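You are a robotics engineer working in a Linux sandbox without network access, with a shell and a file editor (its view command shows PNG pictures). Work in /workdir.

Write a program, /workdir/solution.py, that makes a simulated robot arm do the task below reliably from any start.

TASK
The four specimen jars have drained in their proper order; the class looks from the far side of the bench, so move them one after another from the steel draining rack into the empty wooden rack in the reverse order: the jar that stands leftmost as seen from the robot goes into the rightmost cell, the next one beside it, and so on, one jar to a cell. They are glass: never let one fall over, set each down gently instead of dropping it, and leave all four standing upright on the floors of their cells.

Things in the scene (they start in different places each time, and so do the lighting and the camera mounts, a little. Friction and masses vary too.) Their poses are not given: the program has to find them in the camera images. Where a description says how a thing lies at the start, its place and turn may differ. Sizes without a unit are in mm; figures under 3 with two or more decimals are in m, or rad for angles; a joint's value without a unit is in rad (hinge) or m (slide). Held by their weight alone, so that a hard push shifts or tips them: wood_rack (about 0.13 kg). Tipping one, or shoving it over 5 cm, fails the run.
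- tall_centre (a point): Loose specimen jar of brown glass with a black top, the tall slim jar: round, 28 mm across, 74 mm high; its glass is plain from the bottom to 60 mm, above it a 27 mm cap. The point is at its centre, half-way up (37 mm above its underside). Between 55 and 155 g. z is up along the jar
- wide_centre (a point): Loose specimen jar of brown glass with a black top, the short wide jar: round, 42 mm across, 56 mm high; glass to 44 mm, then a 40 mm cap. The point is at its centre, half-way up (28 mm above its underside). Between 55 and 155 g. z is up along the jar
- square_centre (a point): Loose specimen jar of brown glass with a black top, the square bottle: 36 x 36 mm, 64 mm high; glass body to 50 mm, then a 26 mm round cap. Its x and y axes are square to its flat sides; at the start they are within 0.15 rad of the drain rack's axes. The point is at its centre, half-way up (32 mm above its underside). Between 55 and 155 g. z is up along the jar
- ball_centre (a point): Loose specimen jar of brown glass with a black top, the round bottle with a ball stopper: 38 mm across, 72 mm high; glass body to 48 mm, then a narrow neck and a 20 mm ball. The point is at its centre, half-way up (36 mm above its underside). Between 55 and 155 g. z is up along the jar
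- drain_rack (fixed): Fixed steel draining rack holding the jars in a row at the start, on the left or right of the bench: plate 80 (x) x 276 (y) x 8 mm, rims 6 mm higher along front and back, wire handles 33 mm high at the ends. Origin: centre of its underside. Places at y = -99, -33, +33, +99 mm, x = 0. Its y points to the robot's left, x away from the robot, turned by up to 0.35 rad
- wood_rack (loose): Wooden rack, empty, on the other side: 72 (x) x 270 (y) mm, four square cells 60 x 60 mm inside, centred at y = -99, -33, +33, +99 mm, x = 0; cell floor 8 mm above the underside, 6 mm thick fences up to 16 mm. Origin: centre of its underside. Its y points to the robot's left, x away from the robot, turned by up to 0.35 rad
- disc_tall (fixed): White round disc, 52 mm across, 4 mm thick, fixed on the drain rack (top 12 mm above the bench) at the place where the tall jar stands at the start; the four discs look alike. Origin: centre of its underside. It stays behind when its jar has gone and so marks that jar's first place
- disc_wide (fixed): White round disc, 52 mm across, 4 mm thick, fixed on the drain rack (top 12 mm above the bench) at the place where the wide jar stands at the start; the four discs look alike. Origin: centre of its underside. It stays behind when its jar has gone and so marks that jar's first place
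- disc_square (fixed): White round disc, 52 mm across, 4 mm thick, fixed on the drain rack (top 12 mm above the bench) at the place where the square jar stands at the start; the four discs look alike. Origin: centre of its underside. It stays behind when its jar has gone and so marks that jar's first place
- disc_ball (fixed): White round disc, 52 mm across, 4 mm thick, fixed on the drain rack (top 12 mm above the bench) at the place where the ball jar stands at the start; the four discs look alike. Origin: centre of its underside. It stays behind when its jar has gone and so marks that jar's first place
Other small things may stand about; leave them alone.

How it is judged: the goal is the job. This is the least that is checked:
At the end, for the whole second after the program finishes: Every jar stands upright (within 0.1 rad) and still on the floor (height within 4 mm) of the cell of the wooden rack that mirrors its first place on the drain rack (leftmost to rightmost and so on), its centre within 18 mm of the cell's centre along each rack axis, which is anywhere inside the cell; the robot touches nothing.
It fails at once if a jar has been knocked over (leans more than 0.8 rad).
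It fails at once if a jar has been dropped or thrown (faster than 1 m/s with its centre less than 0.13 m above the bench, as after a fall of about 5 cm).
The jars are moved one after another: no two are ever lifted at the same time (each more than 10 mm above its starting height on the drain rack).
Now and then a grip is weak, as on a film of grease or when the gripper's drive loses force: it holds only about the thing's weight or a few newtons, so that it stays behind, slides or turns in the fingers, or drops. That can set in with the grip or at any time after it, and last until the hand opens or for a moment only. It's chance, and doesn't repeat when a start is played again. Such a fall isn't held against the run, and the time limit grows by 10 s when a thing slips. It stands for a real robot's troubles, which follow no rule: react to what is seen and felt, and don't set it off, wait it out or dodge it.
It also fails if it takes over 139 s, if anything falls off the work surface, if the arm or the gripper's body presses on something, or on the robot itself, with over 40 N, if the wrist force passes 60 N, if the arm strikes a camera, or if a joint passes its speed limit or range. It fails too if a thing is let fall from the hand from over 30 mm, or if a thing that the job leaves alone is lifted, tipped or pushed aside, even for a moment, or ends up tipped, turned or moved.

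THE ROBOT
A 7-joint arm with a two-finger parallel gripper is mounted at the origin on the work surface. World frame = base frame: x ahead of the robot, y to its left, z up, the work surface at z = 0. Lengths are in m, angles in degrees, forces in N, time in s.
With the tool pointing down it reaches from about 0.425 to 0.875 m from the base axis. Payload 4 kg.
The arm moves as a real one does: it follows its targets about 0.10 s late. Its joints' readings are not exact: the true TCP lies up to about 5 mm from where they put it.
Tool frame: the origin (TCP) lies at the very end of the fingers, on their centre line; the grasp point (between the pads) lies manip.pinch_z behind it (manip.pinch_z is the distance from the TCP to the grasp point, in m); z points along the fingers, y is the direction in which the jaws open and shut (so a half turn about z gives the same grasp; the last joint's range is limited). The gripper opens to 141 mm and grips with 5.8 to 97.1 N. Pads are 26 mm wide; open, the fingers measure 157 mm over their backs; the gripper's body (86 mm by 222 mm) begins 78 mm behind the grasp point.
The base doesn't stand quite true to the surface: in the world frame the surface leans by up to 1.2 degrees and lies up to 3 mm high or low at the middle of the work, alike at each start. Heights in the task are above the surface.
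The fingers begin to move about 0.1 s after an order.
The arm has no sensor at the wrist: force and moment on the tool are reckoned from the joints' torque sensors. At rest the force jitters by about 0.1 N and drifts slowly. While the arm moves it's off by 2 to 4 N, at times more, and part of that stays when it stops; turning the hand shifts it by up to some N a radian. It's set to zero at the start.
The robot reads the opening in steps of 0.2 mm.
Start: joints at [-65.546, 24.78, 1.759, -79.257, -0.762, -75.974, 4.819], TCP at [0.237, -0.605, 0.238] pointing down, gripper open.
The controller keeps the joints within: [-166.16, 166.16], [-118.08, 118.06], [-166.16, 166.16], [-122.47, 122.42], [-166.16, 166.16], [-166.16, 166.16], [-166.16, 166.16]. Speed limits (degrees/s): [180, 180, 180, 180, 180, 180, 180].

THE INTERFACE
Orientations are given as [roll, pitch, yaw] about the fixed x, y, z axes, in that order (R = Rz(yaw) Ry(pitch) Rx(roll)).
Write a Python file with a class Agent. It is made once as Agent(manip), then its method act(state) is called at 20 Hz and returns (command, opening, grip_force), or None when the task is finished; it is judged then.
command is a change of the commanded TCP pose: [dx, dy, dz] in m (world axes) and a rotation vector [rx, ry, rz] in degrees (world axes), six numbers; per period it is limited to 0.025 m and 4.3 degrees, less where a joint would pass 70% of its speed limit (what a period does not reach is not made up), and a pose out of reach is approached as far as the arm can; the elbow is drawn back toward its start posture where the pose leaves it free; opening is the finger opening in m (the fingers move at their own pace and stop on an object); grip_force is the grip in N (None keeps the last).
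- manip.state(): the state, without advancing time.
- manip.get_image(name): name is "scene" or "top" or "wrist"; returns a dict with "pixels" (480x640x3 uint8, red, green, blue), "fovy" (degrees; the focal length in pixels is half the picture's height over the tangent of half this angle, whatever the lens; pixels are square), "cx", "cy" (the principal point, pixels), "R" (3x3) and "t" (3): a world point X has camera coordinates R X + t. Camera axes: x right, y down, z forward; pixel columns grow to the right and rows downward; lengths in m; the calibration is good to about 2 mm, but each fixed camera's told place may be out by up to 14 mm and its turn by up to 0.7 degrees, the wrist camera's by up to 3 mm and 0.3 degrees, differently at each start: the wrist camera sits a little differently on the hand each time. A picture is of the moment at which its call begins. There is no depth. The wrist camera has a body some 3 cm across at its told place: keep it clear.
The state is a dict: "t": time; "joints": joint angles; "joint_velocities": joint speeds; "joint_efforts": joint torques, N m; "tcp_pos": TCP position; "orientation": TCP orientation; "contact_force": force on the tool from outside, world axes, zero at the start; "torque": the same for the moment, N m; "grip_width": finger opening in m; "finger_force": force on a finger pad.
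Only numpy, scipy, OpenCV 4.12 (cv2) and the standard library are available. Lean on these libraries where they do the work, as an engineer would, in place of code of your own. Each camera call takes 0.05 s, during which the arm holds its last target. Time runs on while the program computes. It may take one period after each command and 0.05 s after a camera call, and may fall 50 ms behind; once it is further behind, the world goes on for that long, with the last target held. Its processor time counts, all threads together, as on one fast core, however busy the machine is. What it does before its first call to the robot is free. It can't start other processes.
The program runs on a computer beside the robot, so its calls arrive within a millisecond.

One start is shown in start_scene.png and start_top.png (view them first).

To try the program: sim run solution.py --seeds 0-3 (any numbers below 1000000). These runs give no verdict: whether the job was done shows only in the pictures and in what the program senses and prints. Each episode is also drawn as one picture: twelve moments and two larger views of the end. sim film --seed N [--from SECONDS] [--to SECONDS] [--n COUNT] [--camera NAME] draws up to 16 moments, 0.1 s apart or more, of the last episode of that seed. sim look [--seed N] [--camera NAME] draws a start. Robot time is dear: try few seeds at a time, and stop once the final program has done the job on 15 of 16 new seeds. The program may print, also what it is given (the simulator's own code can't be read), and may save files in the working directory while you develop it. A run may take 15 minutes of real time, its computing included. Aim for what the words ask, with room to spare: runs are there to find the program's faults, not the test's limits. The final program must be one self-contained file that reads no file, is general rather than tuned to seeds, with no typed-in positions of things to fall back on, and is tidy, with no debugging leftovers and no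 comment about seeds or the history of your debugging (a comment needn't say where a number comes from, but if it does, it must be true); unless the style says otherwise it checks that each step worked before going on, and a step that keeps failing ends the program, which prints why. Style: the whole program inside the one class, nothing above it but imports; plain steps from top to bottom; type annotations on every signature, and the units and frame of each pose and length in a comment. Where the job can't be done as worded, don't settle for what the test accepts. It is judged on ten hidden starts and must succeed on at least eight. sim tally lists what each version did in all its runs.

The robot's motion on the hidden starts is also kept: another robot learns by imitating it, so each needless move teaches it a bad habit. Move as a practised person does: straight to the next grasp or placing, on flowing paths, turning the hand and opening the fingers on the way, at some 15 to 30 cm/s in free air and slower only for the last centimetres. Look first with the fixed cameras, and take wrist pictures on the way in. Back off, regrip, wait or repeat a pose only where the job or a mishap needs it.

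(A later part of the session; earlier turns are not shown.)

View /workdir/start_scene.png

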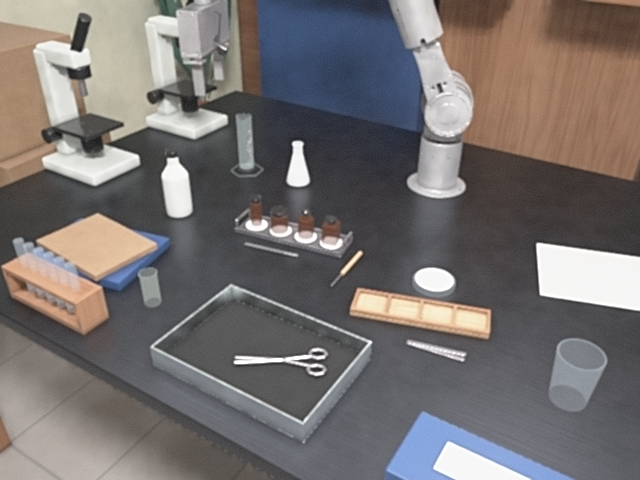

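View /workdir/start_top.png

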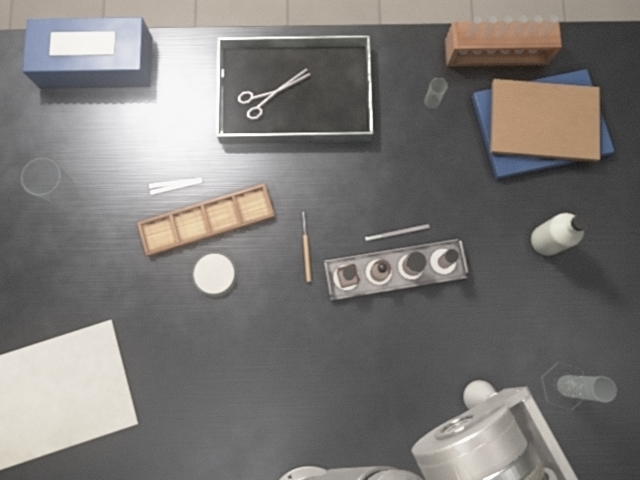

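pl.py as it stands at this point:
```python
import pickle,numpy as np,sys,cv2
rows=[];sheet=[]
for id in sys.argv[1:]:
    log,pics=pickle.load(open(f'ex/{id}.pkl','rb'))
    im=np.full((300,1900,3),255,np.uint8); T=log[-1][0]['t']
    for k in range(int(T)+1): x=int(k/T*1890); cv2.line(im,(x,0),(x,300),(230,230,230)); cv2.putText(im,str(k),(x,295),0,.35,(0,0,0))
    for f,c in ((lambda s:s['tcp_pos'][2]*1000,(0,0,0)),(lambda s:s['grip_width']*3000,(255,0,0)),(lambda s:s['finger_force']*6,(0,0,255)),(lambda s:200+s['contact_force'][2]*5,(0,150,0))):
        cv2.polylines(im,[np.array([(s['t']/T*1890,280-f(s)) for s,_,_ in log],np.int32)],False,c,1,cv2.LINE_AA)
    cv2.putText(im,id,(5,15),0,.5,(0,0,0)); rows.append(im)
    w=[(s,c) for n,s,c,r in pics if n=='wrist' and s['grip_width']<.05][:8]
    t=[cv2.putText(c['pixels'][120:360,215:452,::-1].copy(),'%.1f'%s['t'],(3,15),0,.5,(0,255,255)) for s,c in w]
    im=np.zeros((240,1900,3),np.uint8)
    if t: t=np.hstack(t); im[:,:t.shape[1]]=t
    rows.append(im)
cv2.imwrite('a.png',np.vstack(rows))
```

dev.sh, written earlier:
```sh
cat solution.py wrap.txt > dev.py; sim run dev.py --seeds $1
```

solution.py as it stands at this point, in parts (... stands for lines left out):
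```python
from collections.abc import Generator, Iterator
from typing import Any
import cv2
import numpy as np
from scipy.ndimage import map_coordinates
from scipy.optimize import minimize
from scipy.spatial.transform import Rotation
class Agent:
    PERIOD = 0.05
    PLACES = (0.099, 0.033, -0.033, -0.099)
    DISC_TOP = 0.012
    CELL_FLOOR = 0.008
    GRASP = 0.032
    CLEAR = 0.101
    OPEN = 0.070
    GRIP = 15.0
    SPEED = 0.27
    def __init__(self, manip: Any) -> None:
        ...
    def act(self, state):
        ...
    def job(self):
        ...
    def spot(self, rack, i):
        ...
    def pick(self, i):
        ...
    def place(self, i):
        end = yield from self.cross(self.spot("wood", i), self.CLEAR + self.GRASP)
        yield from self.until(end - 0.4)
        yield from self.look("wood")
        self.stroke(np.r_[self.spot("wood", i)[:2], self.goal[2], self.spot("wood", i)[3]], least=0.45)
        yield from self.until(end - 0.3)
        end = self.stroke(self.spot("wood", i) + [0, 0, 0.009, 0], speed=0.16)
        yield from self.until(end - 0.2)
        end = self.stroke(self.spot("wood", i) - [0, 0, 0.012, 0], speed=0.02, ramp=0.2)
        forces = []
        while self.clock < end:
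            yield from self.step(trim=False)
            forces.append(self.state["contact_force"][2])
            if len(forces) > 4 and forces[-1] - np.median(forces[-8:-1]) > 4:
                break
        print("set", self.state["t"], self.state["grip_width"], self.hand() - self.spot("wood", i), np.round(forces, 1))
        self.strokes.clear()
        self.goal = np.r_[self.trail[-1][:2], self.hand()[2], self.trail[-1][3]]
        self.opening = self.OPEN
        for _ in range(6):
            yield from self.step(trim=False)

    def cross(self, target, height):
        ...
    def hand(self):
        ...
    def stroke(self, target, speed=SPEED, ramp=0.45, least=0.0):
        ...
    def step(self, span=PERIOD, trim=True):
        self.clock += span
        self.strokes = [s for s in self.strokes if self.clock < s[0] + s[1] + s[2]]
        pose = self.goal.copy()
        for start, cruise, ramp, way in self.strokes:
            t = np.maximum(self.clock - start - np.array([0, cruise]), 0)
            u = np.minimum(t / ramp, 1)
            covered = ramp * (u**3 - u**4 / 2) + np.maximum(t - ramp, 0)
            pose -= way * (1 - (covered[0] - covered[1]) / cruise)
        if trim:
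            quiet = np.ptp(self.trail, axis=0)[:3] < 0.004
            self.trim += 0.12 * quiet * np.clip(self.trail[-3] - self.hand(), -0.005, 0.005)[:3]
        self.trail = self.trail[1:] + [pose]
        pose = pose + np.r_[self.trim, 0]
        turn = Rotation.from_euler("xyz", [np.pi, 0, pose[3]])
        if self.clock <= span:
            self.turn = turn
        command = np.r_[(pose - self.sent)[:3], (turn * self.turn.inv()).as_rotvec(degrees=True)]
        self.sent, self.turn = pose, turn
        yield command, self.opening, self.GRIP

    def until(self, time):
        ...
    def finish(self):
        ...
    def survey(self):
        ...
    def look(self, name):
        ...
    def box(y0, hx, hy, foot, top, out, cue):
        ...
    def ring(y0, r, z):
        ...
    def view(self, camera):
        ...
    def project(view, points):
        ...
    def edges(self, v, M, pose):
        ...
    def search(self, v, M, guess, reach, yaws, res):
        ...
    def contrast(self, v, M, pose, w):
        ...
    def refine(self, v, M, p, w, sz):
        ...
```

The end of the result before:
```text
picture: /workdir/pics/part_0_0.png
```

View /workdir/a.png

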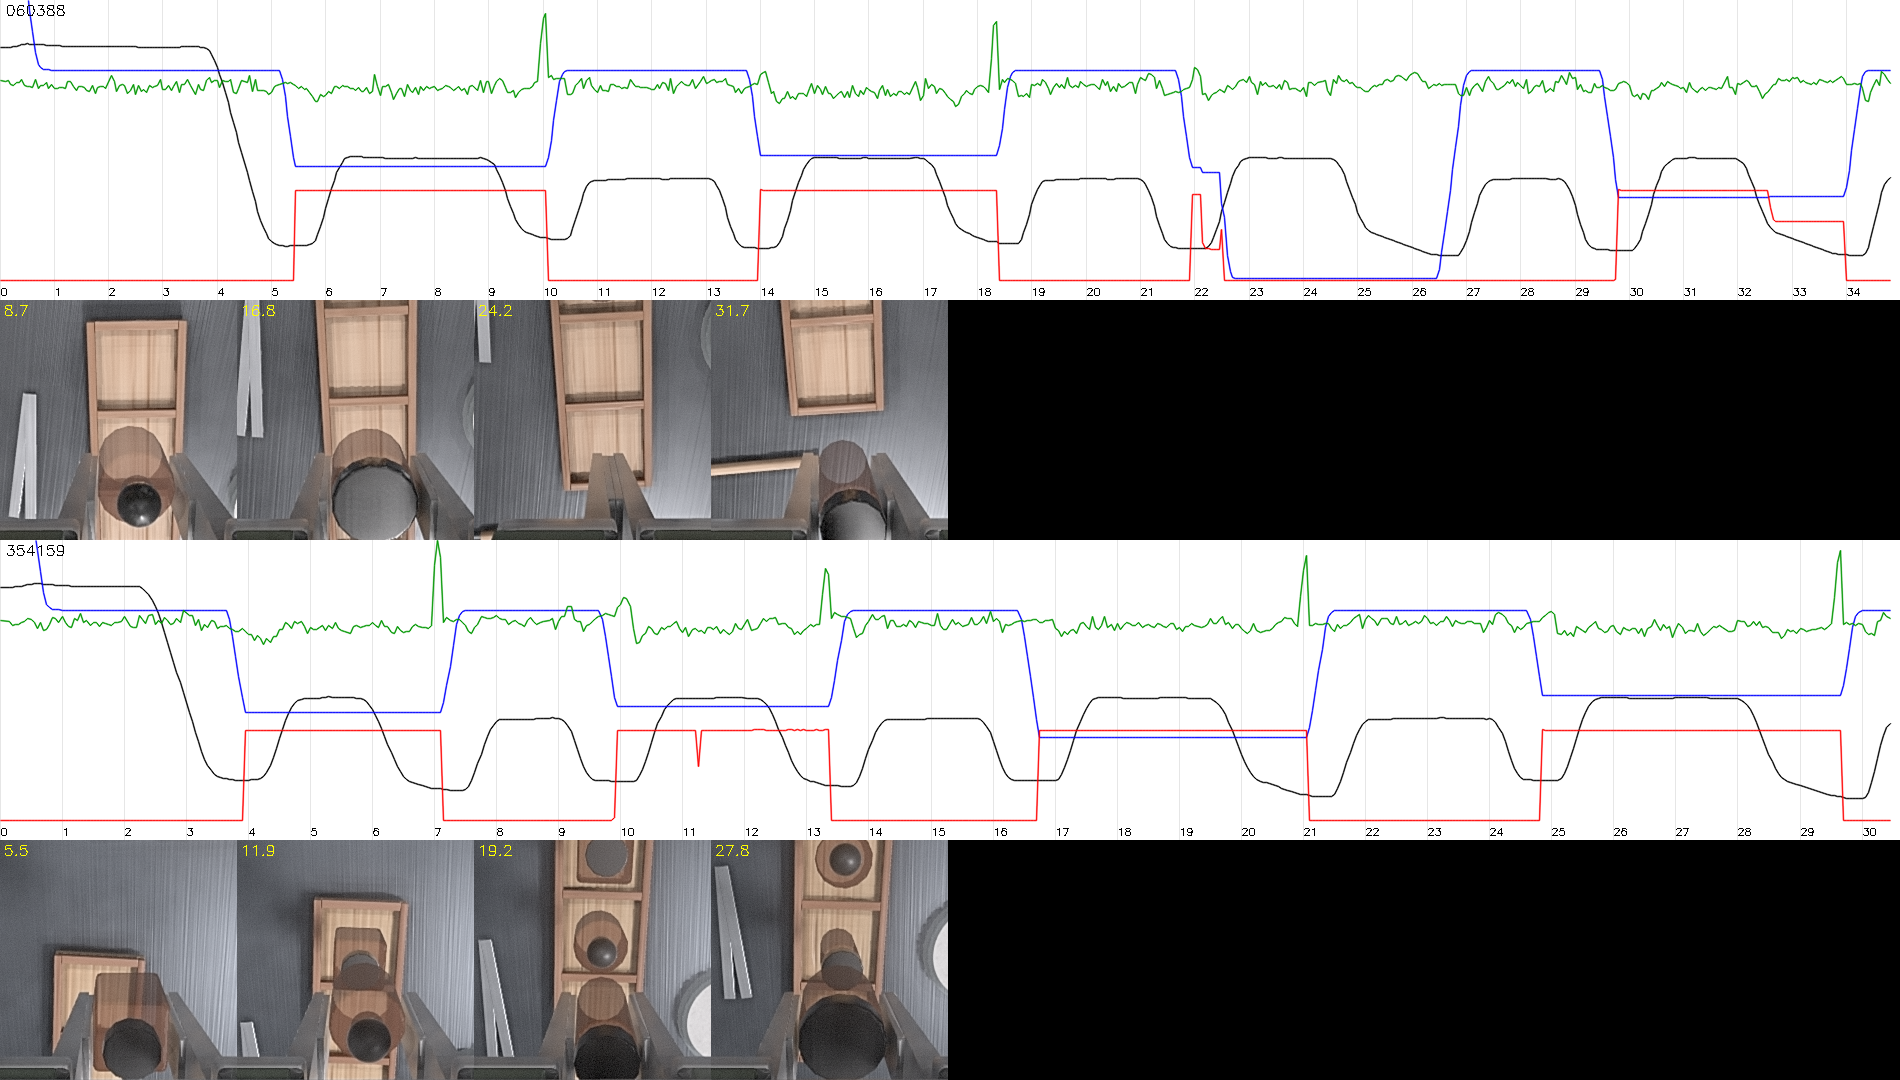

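```bash
cd /workdir; python3 - <<'E'
s=open('solution.py').read()
s=s.replace("        yield command, self.opening, self.GRIP","""        if self.opening > 0:
            self.force, self.held = self.GRIP, False
        elif self.state["finger_force"] > 0.9 * self.GRIP and not self.held:
            self.held = True
        elif self.held and self.state["finger_force"] < 0.87 * self.GRIP:
            self.force = 50.0
        yield command, self.opening, self.force""")
s=s.replace(", np.round(forces, 1))",")")
open('solution.py','w').write(s)
E
sh dev.sh 2-7 | grep -v look | tee out.txt; python3 pl.py $(grep ' id ' out.txt | awk '{print $2}' | head -3); cp a.png b.png;  python3 pl.py $(grep ' id ' out.txt | awk '{print $2}' | tail -3)
```

View /workdir/b.png

View /workdir/a.png

```text
seed 2: ran (35.7 s)
  peaks (forces smoothed over 0.04 s; joint_speed as a share of its limit): {'wrist_N': 12.29, 'joint_speed': 0.28}
  printed:
    wood [ 0.5017 -0.3096  0.0001 -0.3086] 0.46268556632247626
    drain [ 0.5343  0.2232 -0.0001 -0.2892] 0.4297674619234525
    grip 5.45 0.041625 [-0.0022  0.0033 -0.0006  0.0055]
    set 10.0 0.041625 [-0.0004  0.0003  0.0027  0.002 ]
    grip 14.3 0.03774 [-0.0013  0.0003 -0.0018  0.0019]
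    set 18.6 0.03774 [-0.0009  0.0006 -0.001   0.0016]
    grip 22.5 0.027565 [-0.0014  0.     -0.0016  0.0018]
    set 26.4 0.027565 [-0.0008  0.0007 -0.003   0.0018]
    grip 29.8 0.03589 [-0.0014  0.     -0.0012  0.002 ]
    set 33.3 0.03589 [-0.0012  0.0004 -0.0038  0.0014]
    id 839594
seed 3: ran (30.7 s)
  peaks (forces smoothed over 0.04 s; joint_speed as a share of its limit): {'wrist_N': 13.4, 'joint_speed': 0.3}
  printed:
    wood [ 0.5729  0.0897 -0.     -0.2325] 0.5750591801662072
    drain [ 0.5596 -0.325   0.0003  0.0649] 0.539794004880465
    grip 3.7 0.036815 [-0.0013 -0.     -0.0003  0.0016]
    set 6.25 0.036815 [-0.0004  0.0005  0.0056  0.0009]
    grip 9.1 0.041625 [-0.0004  0.0001 -0.0006  0.0022]
    set 12.45 0.041625 [-0.0007  0.0012 -0.0012  0.0019]
    grip 15.85 0.03774 [-0.0003  0.0001 -0.0016  0.0022]
    set 19.85 0.03774 [-0.001   0.0011 -0.0067  0.0018]
    grip 23.8 0.027565 [-0.0001 -0.0001 -0.0023  0.0025]
    set 28.35 0.027565 [-0.0005  0.0013 -0.0078  0.0019]
    id 884778
seed 4: ran (33.65 s)
  peaks (forces smoothed over 0.04 s; joint_speed as a share of its limit): {'wrist_N': 10.54, 'joint_speed': 0.32}
  printed:
    wood [ 0.5723 -0.2014 -0.0001 -0.2326] 0.49667885724235983
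    drain [ 0.4979  0.2035 -0.0003 -0.302 ] 0.5680301372821515
    grip 5.5 0.027565 [-0.0001  0.0019  0.0002  0.0028]
    set 9.7 0.027565 [-0.0008 -0.0001  0.0018  0.0018]
    grip 13.55 0.041625 [-0.0012 -0.0001 -0.0016  0.0019]
    set 17.55 0.041625 [-0.0012 -0.0001 -0.0035  0.0018]
    grip 21.05 0.03626 [-0.0009 -0.0001 -0.0008  0.0021]
    set 24.75 0.03626 [-0.001  -0.0002 -0.0056  0.002 ]
    grip 27.9 0.03774 [ 0.0002  0.0003 -0.0005  0.0021]
    set 31.3 0.03774 [-0.0007 -0.0002 -0.0069  0.002 ]
    id 570252
seed 5: ran (32.7 s)
  peaks (forces smoothed over 0.04 s; joint_speed as a share of its limit): {'wrist_N': 16.38, 'joint_speed': 0.28}
  printed:
    wood [ 0.4731  0.268  -0.0001 -0.3254] 0.5598493089862898
    drain [ 0.5297 -0.182  -0.0001 -0.156 ] 0.587254707629864
    grip 4.15 0.027565 [-0.0007 -0.     -0.0002  0.0018]
    set 6.9 0.027195 [ 0.0005 -0.      0.0076  0.0001]
    grip 9.95 0.041625 [-0.0007  0.0003 -0.0005  0.0016]
    set 13.7 0.041625 [-0.0011  0.0012 -0.0038  0.002 ]
    grip 17.4 0.03774 [-0.0005  0.0002 -0.0017  0.0017]
    set 21.5 0.037185 [-0.0008  0.0013 -0.003   0.0022]
    grip 25.6 0.03663 [-0.0004  0.0003 -0.0021  0.0015]
    set 30.35 0.03663 [-0.0009  0.0015 -0.0071  0.0019]
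    id 537145
seed 6: ran (34.35 s)
  peaks (forces smoothed over 0.04 s; joint_speed as a share of its limit): {'wrist_N': 9.78, 'joint_speed': 0.29}
  printed:
    wood [ 0.592  -0.2452  0.0002 -0.106 ] 0.43395334131577434
    drain [ 0.499   0.1964 -0.0001 -0.077 ] 0.5395700381352351
    grip 5.35 0.03663 [-0.      0.0014  0.      0.0016]
    set 9.65 0.03663 [-0.0006 -0.0005  0.0019  0.0018]
    grip 13.65 0.03774 [-0.0007  0.     -0.0016  0.0018]
    set 17.65 0.03774 [-0.0009 -0.     -0.0015  0.0018]
    grip 21.15 0.041625 [-0.0008  0.0001 -0.0009  0.0019]
    set 25.3 0.00037 [-0.0011 -0.0001 -0.0139  0.0017]
    grip 28.6 0.027565 [-0.0003  0.0003 -0.0008  0.0019]
    set 31.95 0.027565 [-0.0001  0.0002 -0.0062  0.0018]
    id 090376
seed 7: ran (29.8 s)
  peaks (forces smoothed over 0.04 s; joint_speed as a share of its limit): {'wrist_N': 12.78, 'joint_speed': 0.33}
  printed:
    wood [ 0.5581  0.1431 -0.0001  0.2366] 0.6510742785883885
    drain [ 0.432  -0.1678  0.0004 -0.1828] 0.5497172795809232
    grip 4.0 0.038295 [-0.0002  0.     -0.0002  0.0015]
    set 6.6 0.038295 [-0.0005  0.0013  0.0022  0.002 ]
    grip 9.4 0.027565 [-0.0001  0.0003 -0.0004  0.0017]
    set 12.6 0.027565 [-0.0007  0.0018 -0.0006  0.0019]
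    grip 15.8 0.03774 [ 0.0004  0.0005 -0.0002  0.0018]
    set 19.6 0.03774 [-0.001   0.0013 -0.0057  0.0019]
    grip 23.2 0.041625 [ 0.0003  0.0013 -0.0005  0.0008]
    set 27.45 0.041625 [-0.0012  0.0014 -0.0047  0.0016]
    id 646278
seed 2 drawn, picture: /workdir/pics/film_28_2.png
seed 3 drawn, picture: /workdir/pics/film_28_3.png
seed 4 drawn, picture: /workdir/pics/film_28_4.png
seed 5 drawn, picture: /workdir/pics/film_28_5.png
seed 6 drawn, picture: /workdir/pics/film_28_6.png
seed 7 drawn, picture: /workdir/pics/film_28_7.png
6 run
```

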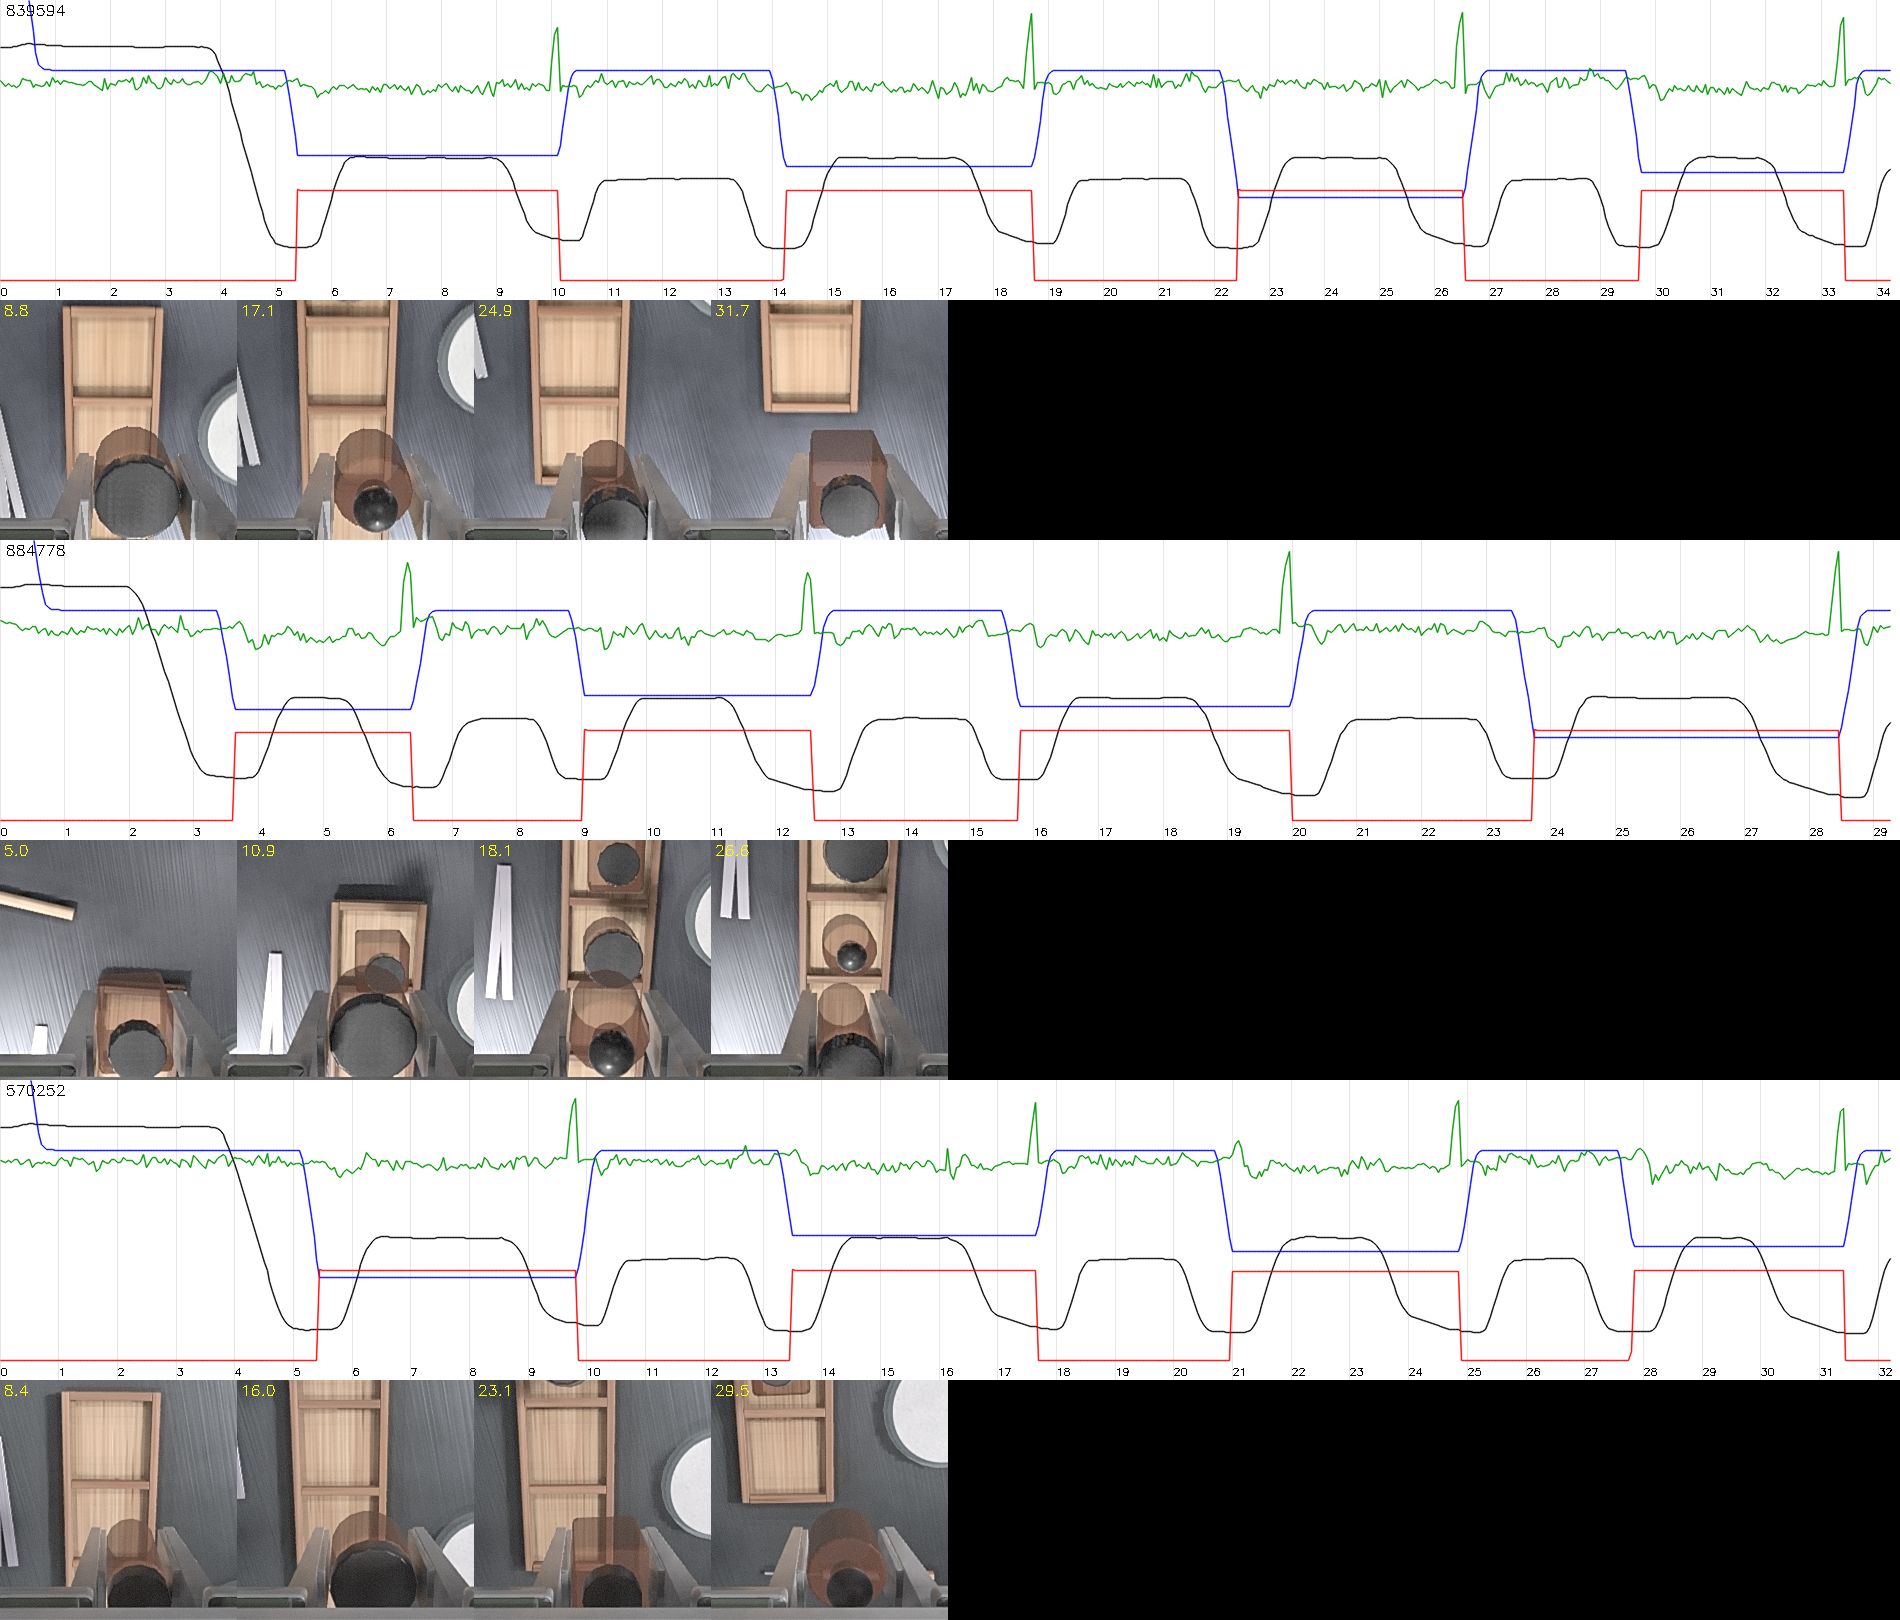

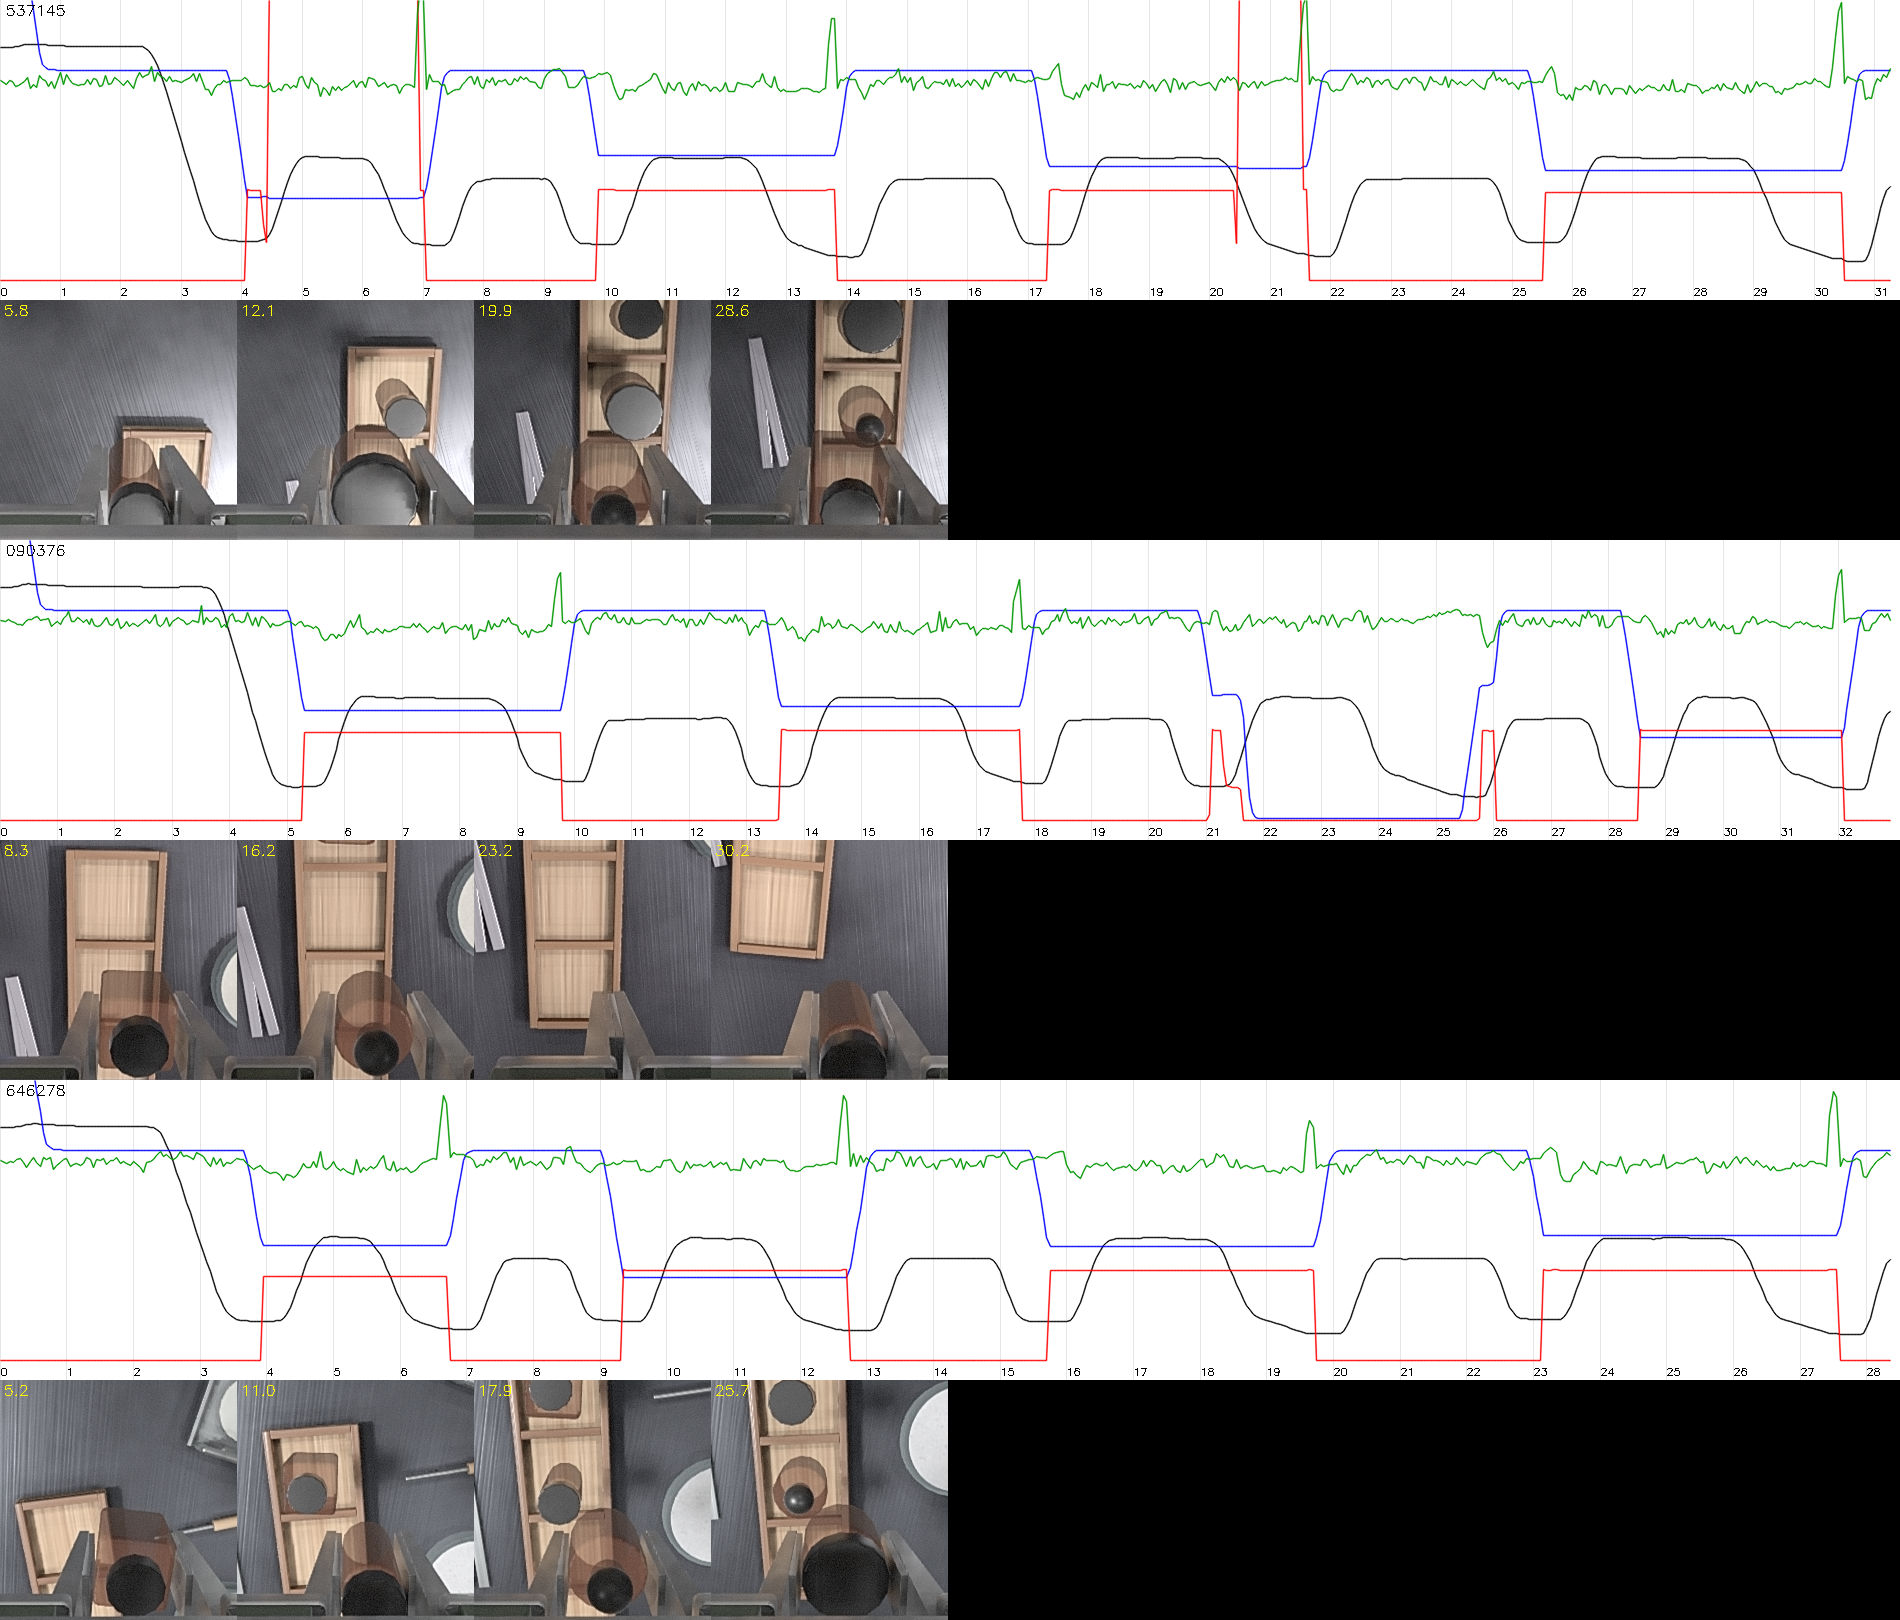

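```bash
cd /workdir; cat solution.py wrap.txt > drop.py; cat >> drop.py <<'E'
_B=Agent
class Agent(_B):
    def job(s):
        s.goal = s.hand(); s.sent = s.goal.copy(); s.trail = [s.goal.copy()] * 6; s.trim = np.zeros(3)
        s.survey()
        H=.075 if s.racks['drain'][1]<-.25 else .03
        for i in range(4):
            yield from s.pick(i)
            end=s.stroke(np.r_[s.goal[:2],H+s.GRASP,s.goal[3]],speed=.2); yield from s.until(end-.2)
            y0=s.goal[1]
            s.stroke(s.goal+[-.09,0,0,0]); yield from s.until(s.clock+.5)
            s.stroke(s.goal+[0,.3,0,0]);
            yield from s.until(s.clock+.75)
            s.opening=.05
            yield from s.finish()
            s.stroke(np.r_[s.goal[0],s.goal[1]-.08,.22,s.goal[3]]); yield from s.finish()
            s.view('wrist'); s.view('top'); s.view('scene')
E
sim run drop.py --seeds 3 | grep -v look;  sim run drop.py --seeds 5 | grep -v look
```

```text
seed 3: ran (28.7 s)
  peaks (forces smoothed over 0.04 s; joint_speed as a share of its limit): {'wrist_N': 4.58, 'joint_speed': 0.24}
  printed:
    wood [ 0.5729  0.0897 -0.     -0.2325] 0.5750591801662072
    drain [ 0.5596 -0.325   0.0003  0.0649] 0.539794004880465
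    grip 3.7 0.036815 [-0.0013 -0.     -0.0003  0.0016]
    grip 10.35 0.041625 [-0.0007 -0.0001  0.0004  0.002 ]
    grip 16.95 0.03774 [-0.0005  0.      0.0002  0.002 ]
    grip 23.6 0.027565 [-0.0004  0.0001  0.0001  0.0018]
    id 884778
seed 3 drawn, picture: /workdir/pics/film_29_3.png
1 run
seed 5: ran (29.7 s)
  peaks (forces smoothed over 0.04 s; joint_speed as a share of its limit): {'wrist_N': 6.76, 'joint_speed': 0.28}
  printed:
    wood [ 0.4731  0.268  -0.0001 -0.3254] 0.5598493089862898
    drain [ 0.5297 -0.182  -0.0001 -0.156 ] 0.587254707629864
    grip 4.15 0.027565 [-0.0007 -0.     -0.0002  0.0018]
    grip 10.95 0.041625 [-0.0007  0.0004  0.0004  0.0016]
    grip 17.7 0.03774 [-0.0009  0.0001 -0.0001  0.0018]
    grip 24.45 0.036445 [-0.001   0.0001 -0.0006  0.0016]
    id 537145
seed 5 drawn, picture: /workdir/pics/film_30_5.png
1 run
```

```bash
cd /workdir; mkdir -p drops; cp ex/884778.pkl ex/537145.pkl drops/; python3 -c "
import pickle,cv2,numpy as np
rows=[]
for id in ('884778','537145'):
    log,pics=pickle.load(open(f'drops/{id}.pkl','rb'))
    idx=[i for i,p in enumerate(pics) if p[0]=='scene'][:4]
    rows.append(np.hstack([pics[i-2][2]['pixels'][:360,80:560] for i in idx]))
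    rows.append(np.hstack([pics[i][2]['pixels'][100:400,100:580] for i in idx]))
    rows.append(np.hstack([pics[i-1][2]['pixels'][150:450,100:580] for i in idx]))
cv2.imwrite('a.png',np.vstack(rows)[...,::-1])"
```

View /workdir/a.png

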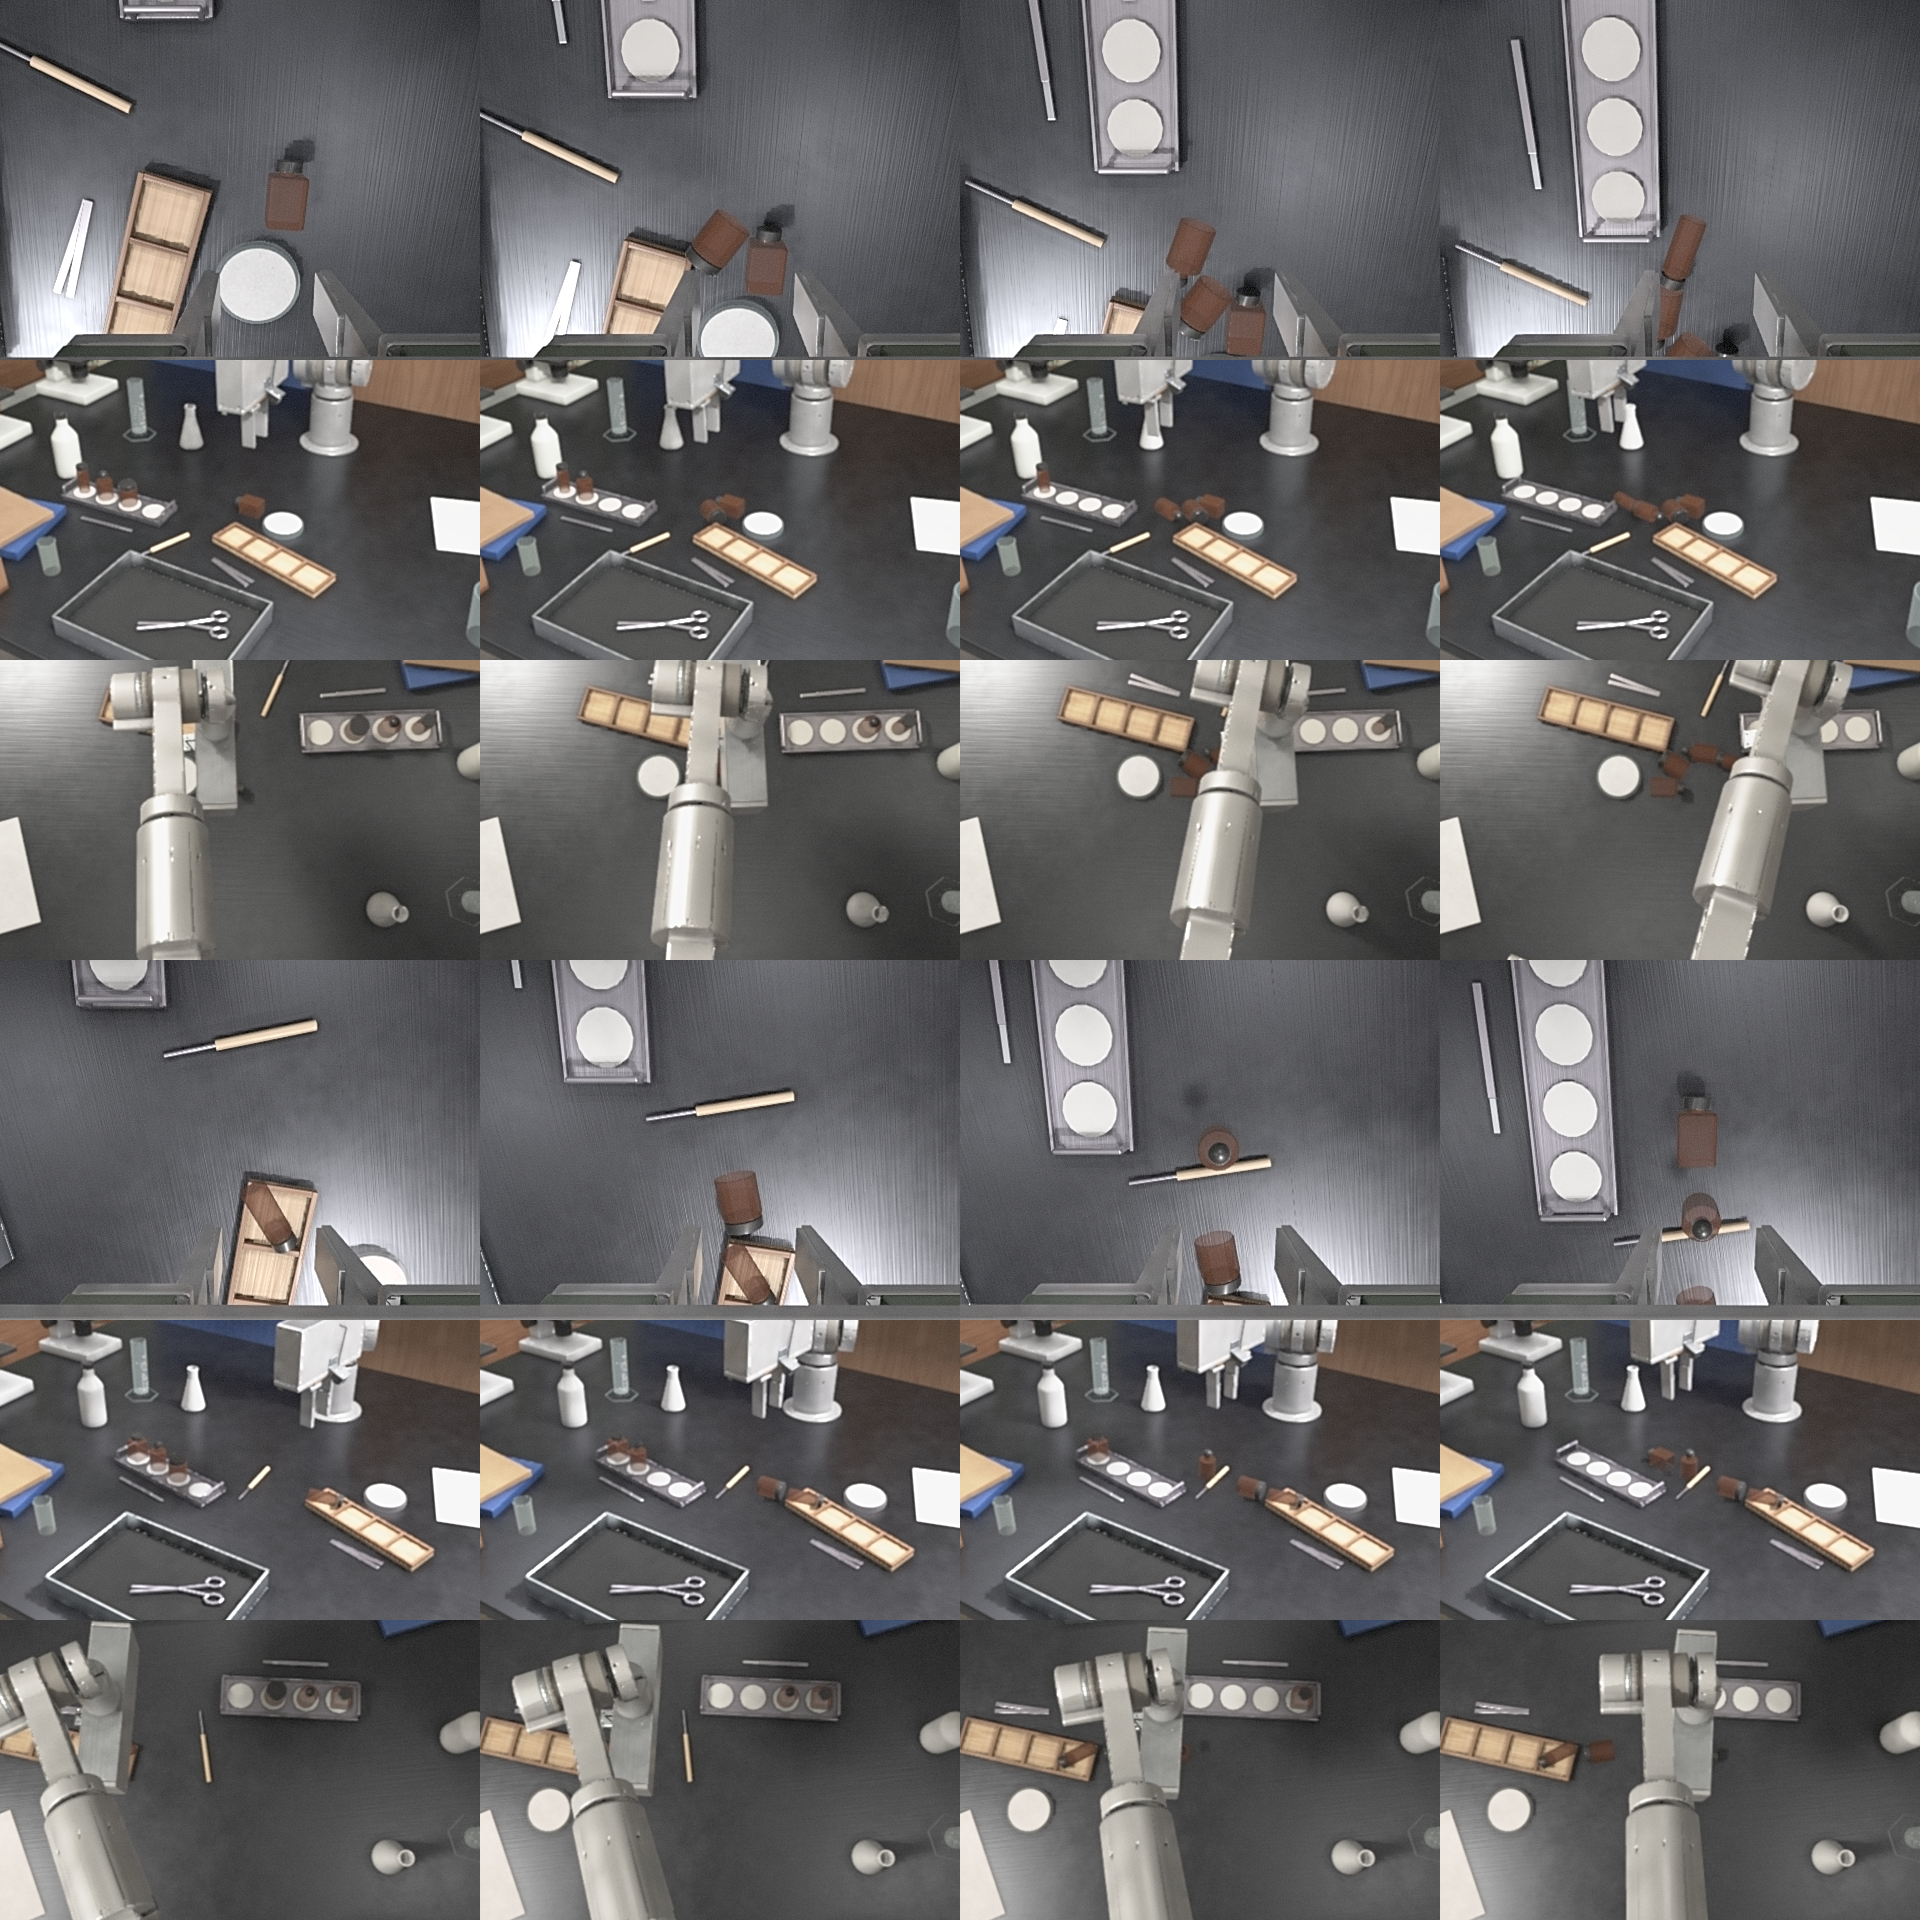

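```bash
cd /workdir; cat > t3.py <<'E'
import pickle,glob,numpy as np
np.set_printoptions(precision=1,suppress=True,linewidth=200)
for f in sorted(glob.glob('ex/*.pkl')):
    log,pics=pickle.load(open(f,'rb'))
    for k in('wood','drain'):
        seq=[]
        for n,s,c,r in pics:
            if k in r and (not seq or (seq[-1]!=r[k]).any()): seq.append(r[k])
        print(f[3:9],k,(seq[-1]*1000).round(),*[(a-seq[-1])*1000 for a in seq[:-1]])
E
python3 t3.py; python3 -c "
import pickle,cv2,numpy as np,glob
t=[];u=[]
for f in sorted(glob.glob('ex/*.pkl')):
    log,pics=pickle.load(open(f,'rb')); t.append(pics[-2][2]['pixels'][:360,210:450])
for im in t:
    r,g,b=cv2.split(cv2.GaussianBlur(im.astype(np.float32),(0,0),1)); u.append(cv2.applyColorMap(np.clip((np.log((r+5)/(g+5))+.1)*320,0,255).astype(np.uint8),cv2.COLORMAP_JET)[...,::-1])
cv2.imwrite('a.png',np.vstack([np.hstack(t),np.hstack(u)])[...,::-1])"
```

View /workdir/a.png

```text
060388 wood [ 452. -234.   10.  171.] [  4.7  -2.3  -9.7 -16.8] [-0.7 -1.7 -0.5  7.2] [-2.7 -1.4  1.7  2.5] [-1.3 -1.2  2.6 -2. ] [-0.6 -0.8  0.6 -0.5]
060388 drain [ 421.  265.   -2. -315.] [ 11.2  -5.2   2.4 -31.6] [  2.5  -4.4   3.2 -12.7] [  3.1  -3.2   4.  -13.8] [  1.3  -3.4   2.9 -10.5] [  1.4  -2.5   1.9 -15. ]
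090376 wood [ 602. -236.   10. -190.] [-10.1  -9.4 -10.2  84.4] [-7.5 -3.8 -2.4 92.5] [-9.2 -4.2  0.2 77.1] [-8.9 -4.2  1.5 81.9] [-8.  -4.   0.4 82.2]
090376 drain [505. 204.   1. -87.] [-6.5 -7.2 -0.8 10.1] [ 0.8 -2.   0.6 10.2] [ 1.3 -1.5 -0.1  7.2] [ 0.1 -1.4  2.   6.8] [-0.1 -0.9  0.9  4.8]
354159 wood [531. 231.   3. -53.] [-15.9  14.7  -3.1  -8. ] [-0.4 -0.1 -1.7 -5.7] [-0.5 -0.2 -0.2 -3.1] [-0.4 -0.4 -0.2  1.1]
354159 drain [ 511. -206.    9.  321.] [-14.   18.6  -9.1  -5.2] [ 0.1  0.6 -2.8  6.3] [ 1.2  0.8 -1.2  2.9] [ 1.3  0.8 -2.3  2.1] [ 0.4  0.5 -1.5  1.7]
537145 wood [ 473.  268.   -0. -325.]
537145 drain [ 533. -185.    7. -145.] [ -3.5   2.6  -7.3 -11.2] [-0.2 -1.  -1.3  0.7] [ 0.8  0.5 -0.9  2.6] [ 1.3  1.  -3.   4.6] [ 0.7  0.7 -2.8  3.8]
570252 wood [ 588. -203.    6. -214.] [-15.9   1.5  -6.4 -19. ] [-1.  -0.3 -0.6  7.7] [-2.4 -0.6  0.9 -2.3] [-1.8 -0.6  2.3 -1. ] [-0.9 -0.4  0.8 -2.2]
570252 drain [ 508.  207.   -4. -289.] [ -9.6  -3.8   3.7 -12.5] [ 1.3 -2.3  1.9  7.3] [ 1.9 -1.5  1.8  4.1] [ 0.7 -1.7  2.   3.9] [ 0.3 -0.6  0.   1.8]
646278 wood [563. 147.   3. 236.] [-5.1 -3.6 -3.1  0.4] [-1.8 -0.3 -1.8  5.1] [-1.2 -0.4 -0.9  0.3] [-0.7 -0.4  1.1  1. ]
646278 drain [ 433. -166.    8. -181.] [-1.2 -1.4 -8.1 -1.9] [-0.6 -0.1 -1.5  2.1] [ 1.8  0.5 -2.3 -0.1] [ 1.4  0.4 -1.7 -3.2] [ 0.7  0.6 -2.7 -2.2]
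839594 wood [ 490. -307.   11. -305.] [ 11.8  -2.8 -10.4  -3.8] [-2.  -0.1 -2.9  5.6] [-2.1 -0.4  0.2  2. ] [-1.3 -0.4  0.8 -0.4] [-0.7 -0.4  0.3  0.5]
839594 drain [ 521.  226.    2. -276.] [ 13.6  -3.1  -1.7 -13.7] [ 0.8 -2.5  0.4 -6.4] [ 1.4 -1.9 -1.2 -5.6] [ 1.  -1.3 -0.6 -5.8] [ 1.  -1.1 -0.8 -6.9]
884778 wood [ 573.   90.   -0. -233.]
884778 drain [ 557. -314.   11.   68.] [  3.  -11.2 -10.5  -2.9] [ 0.6 -0.6 -0.3 -2.1] [ 1.4 -0.1 -1.1 -2.1] [ 1.6  0.5 -2.2  0.9] [ 0.8  0.2 -1.3  0.6]
```

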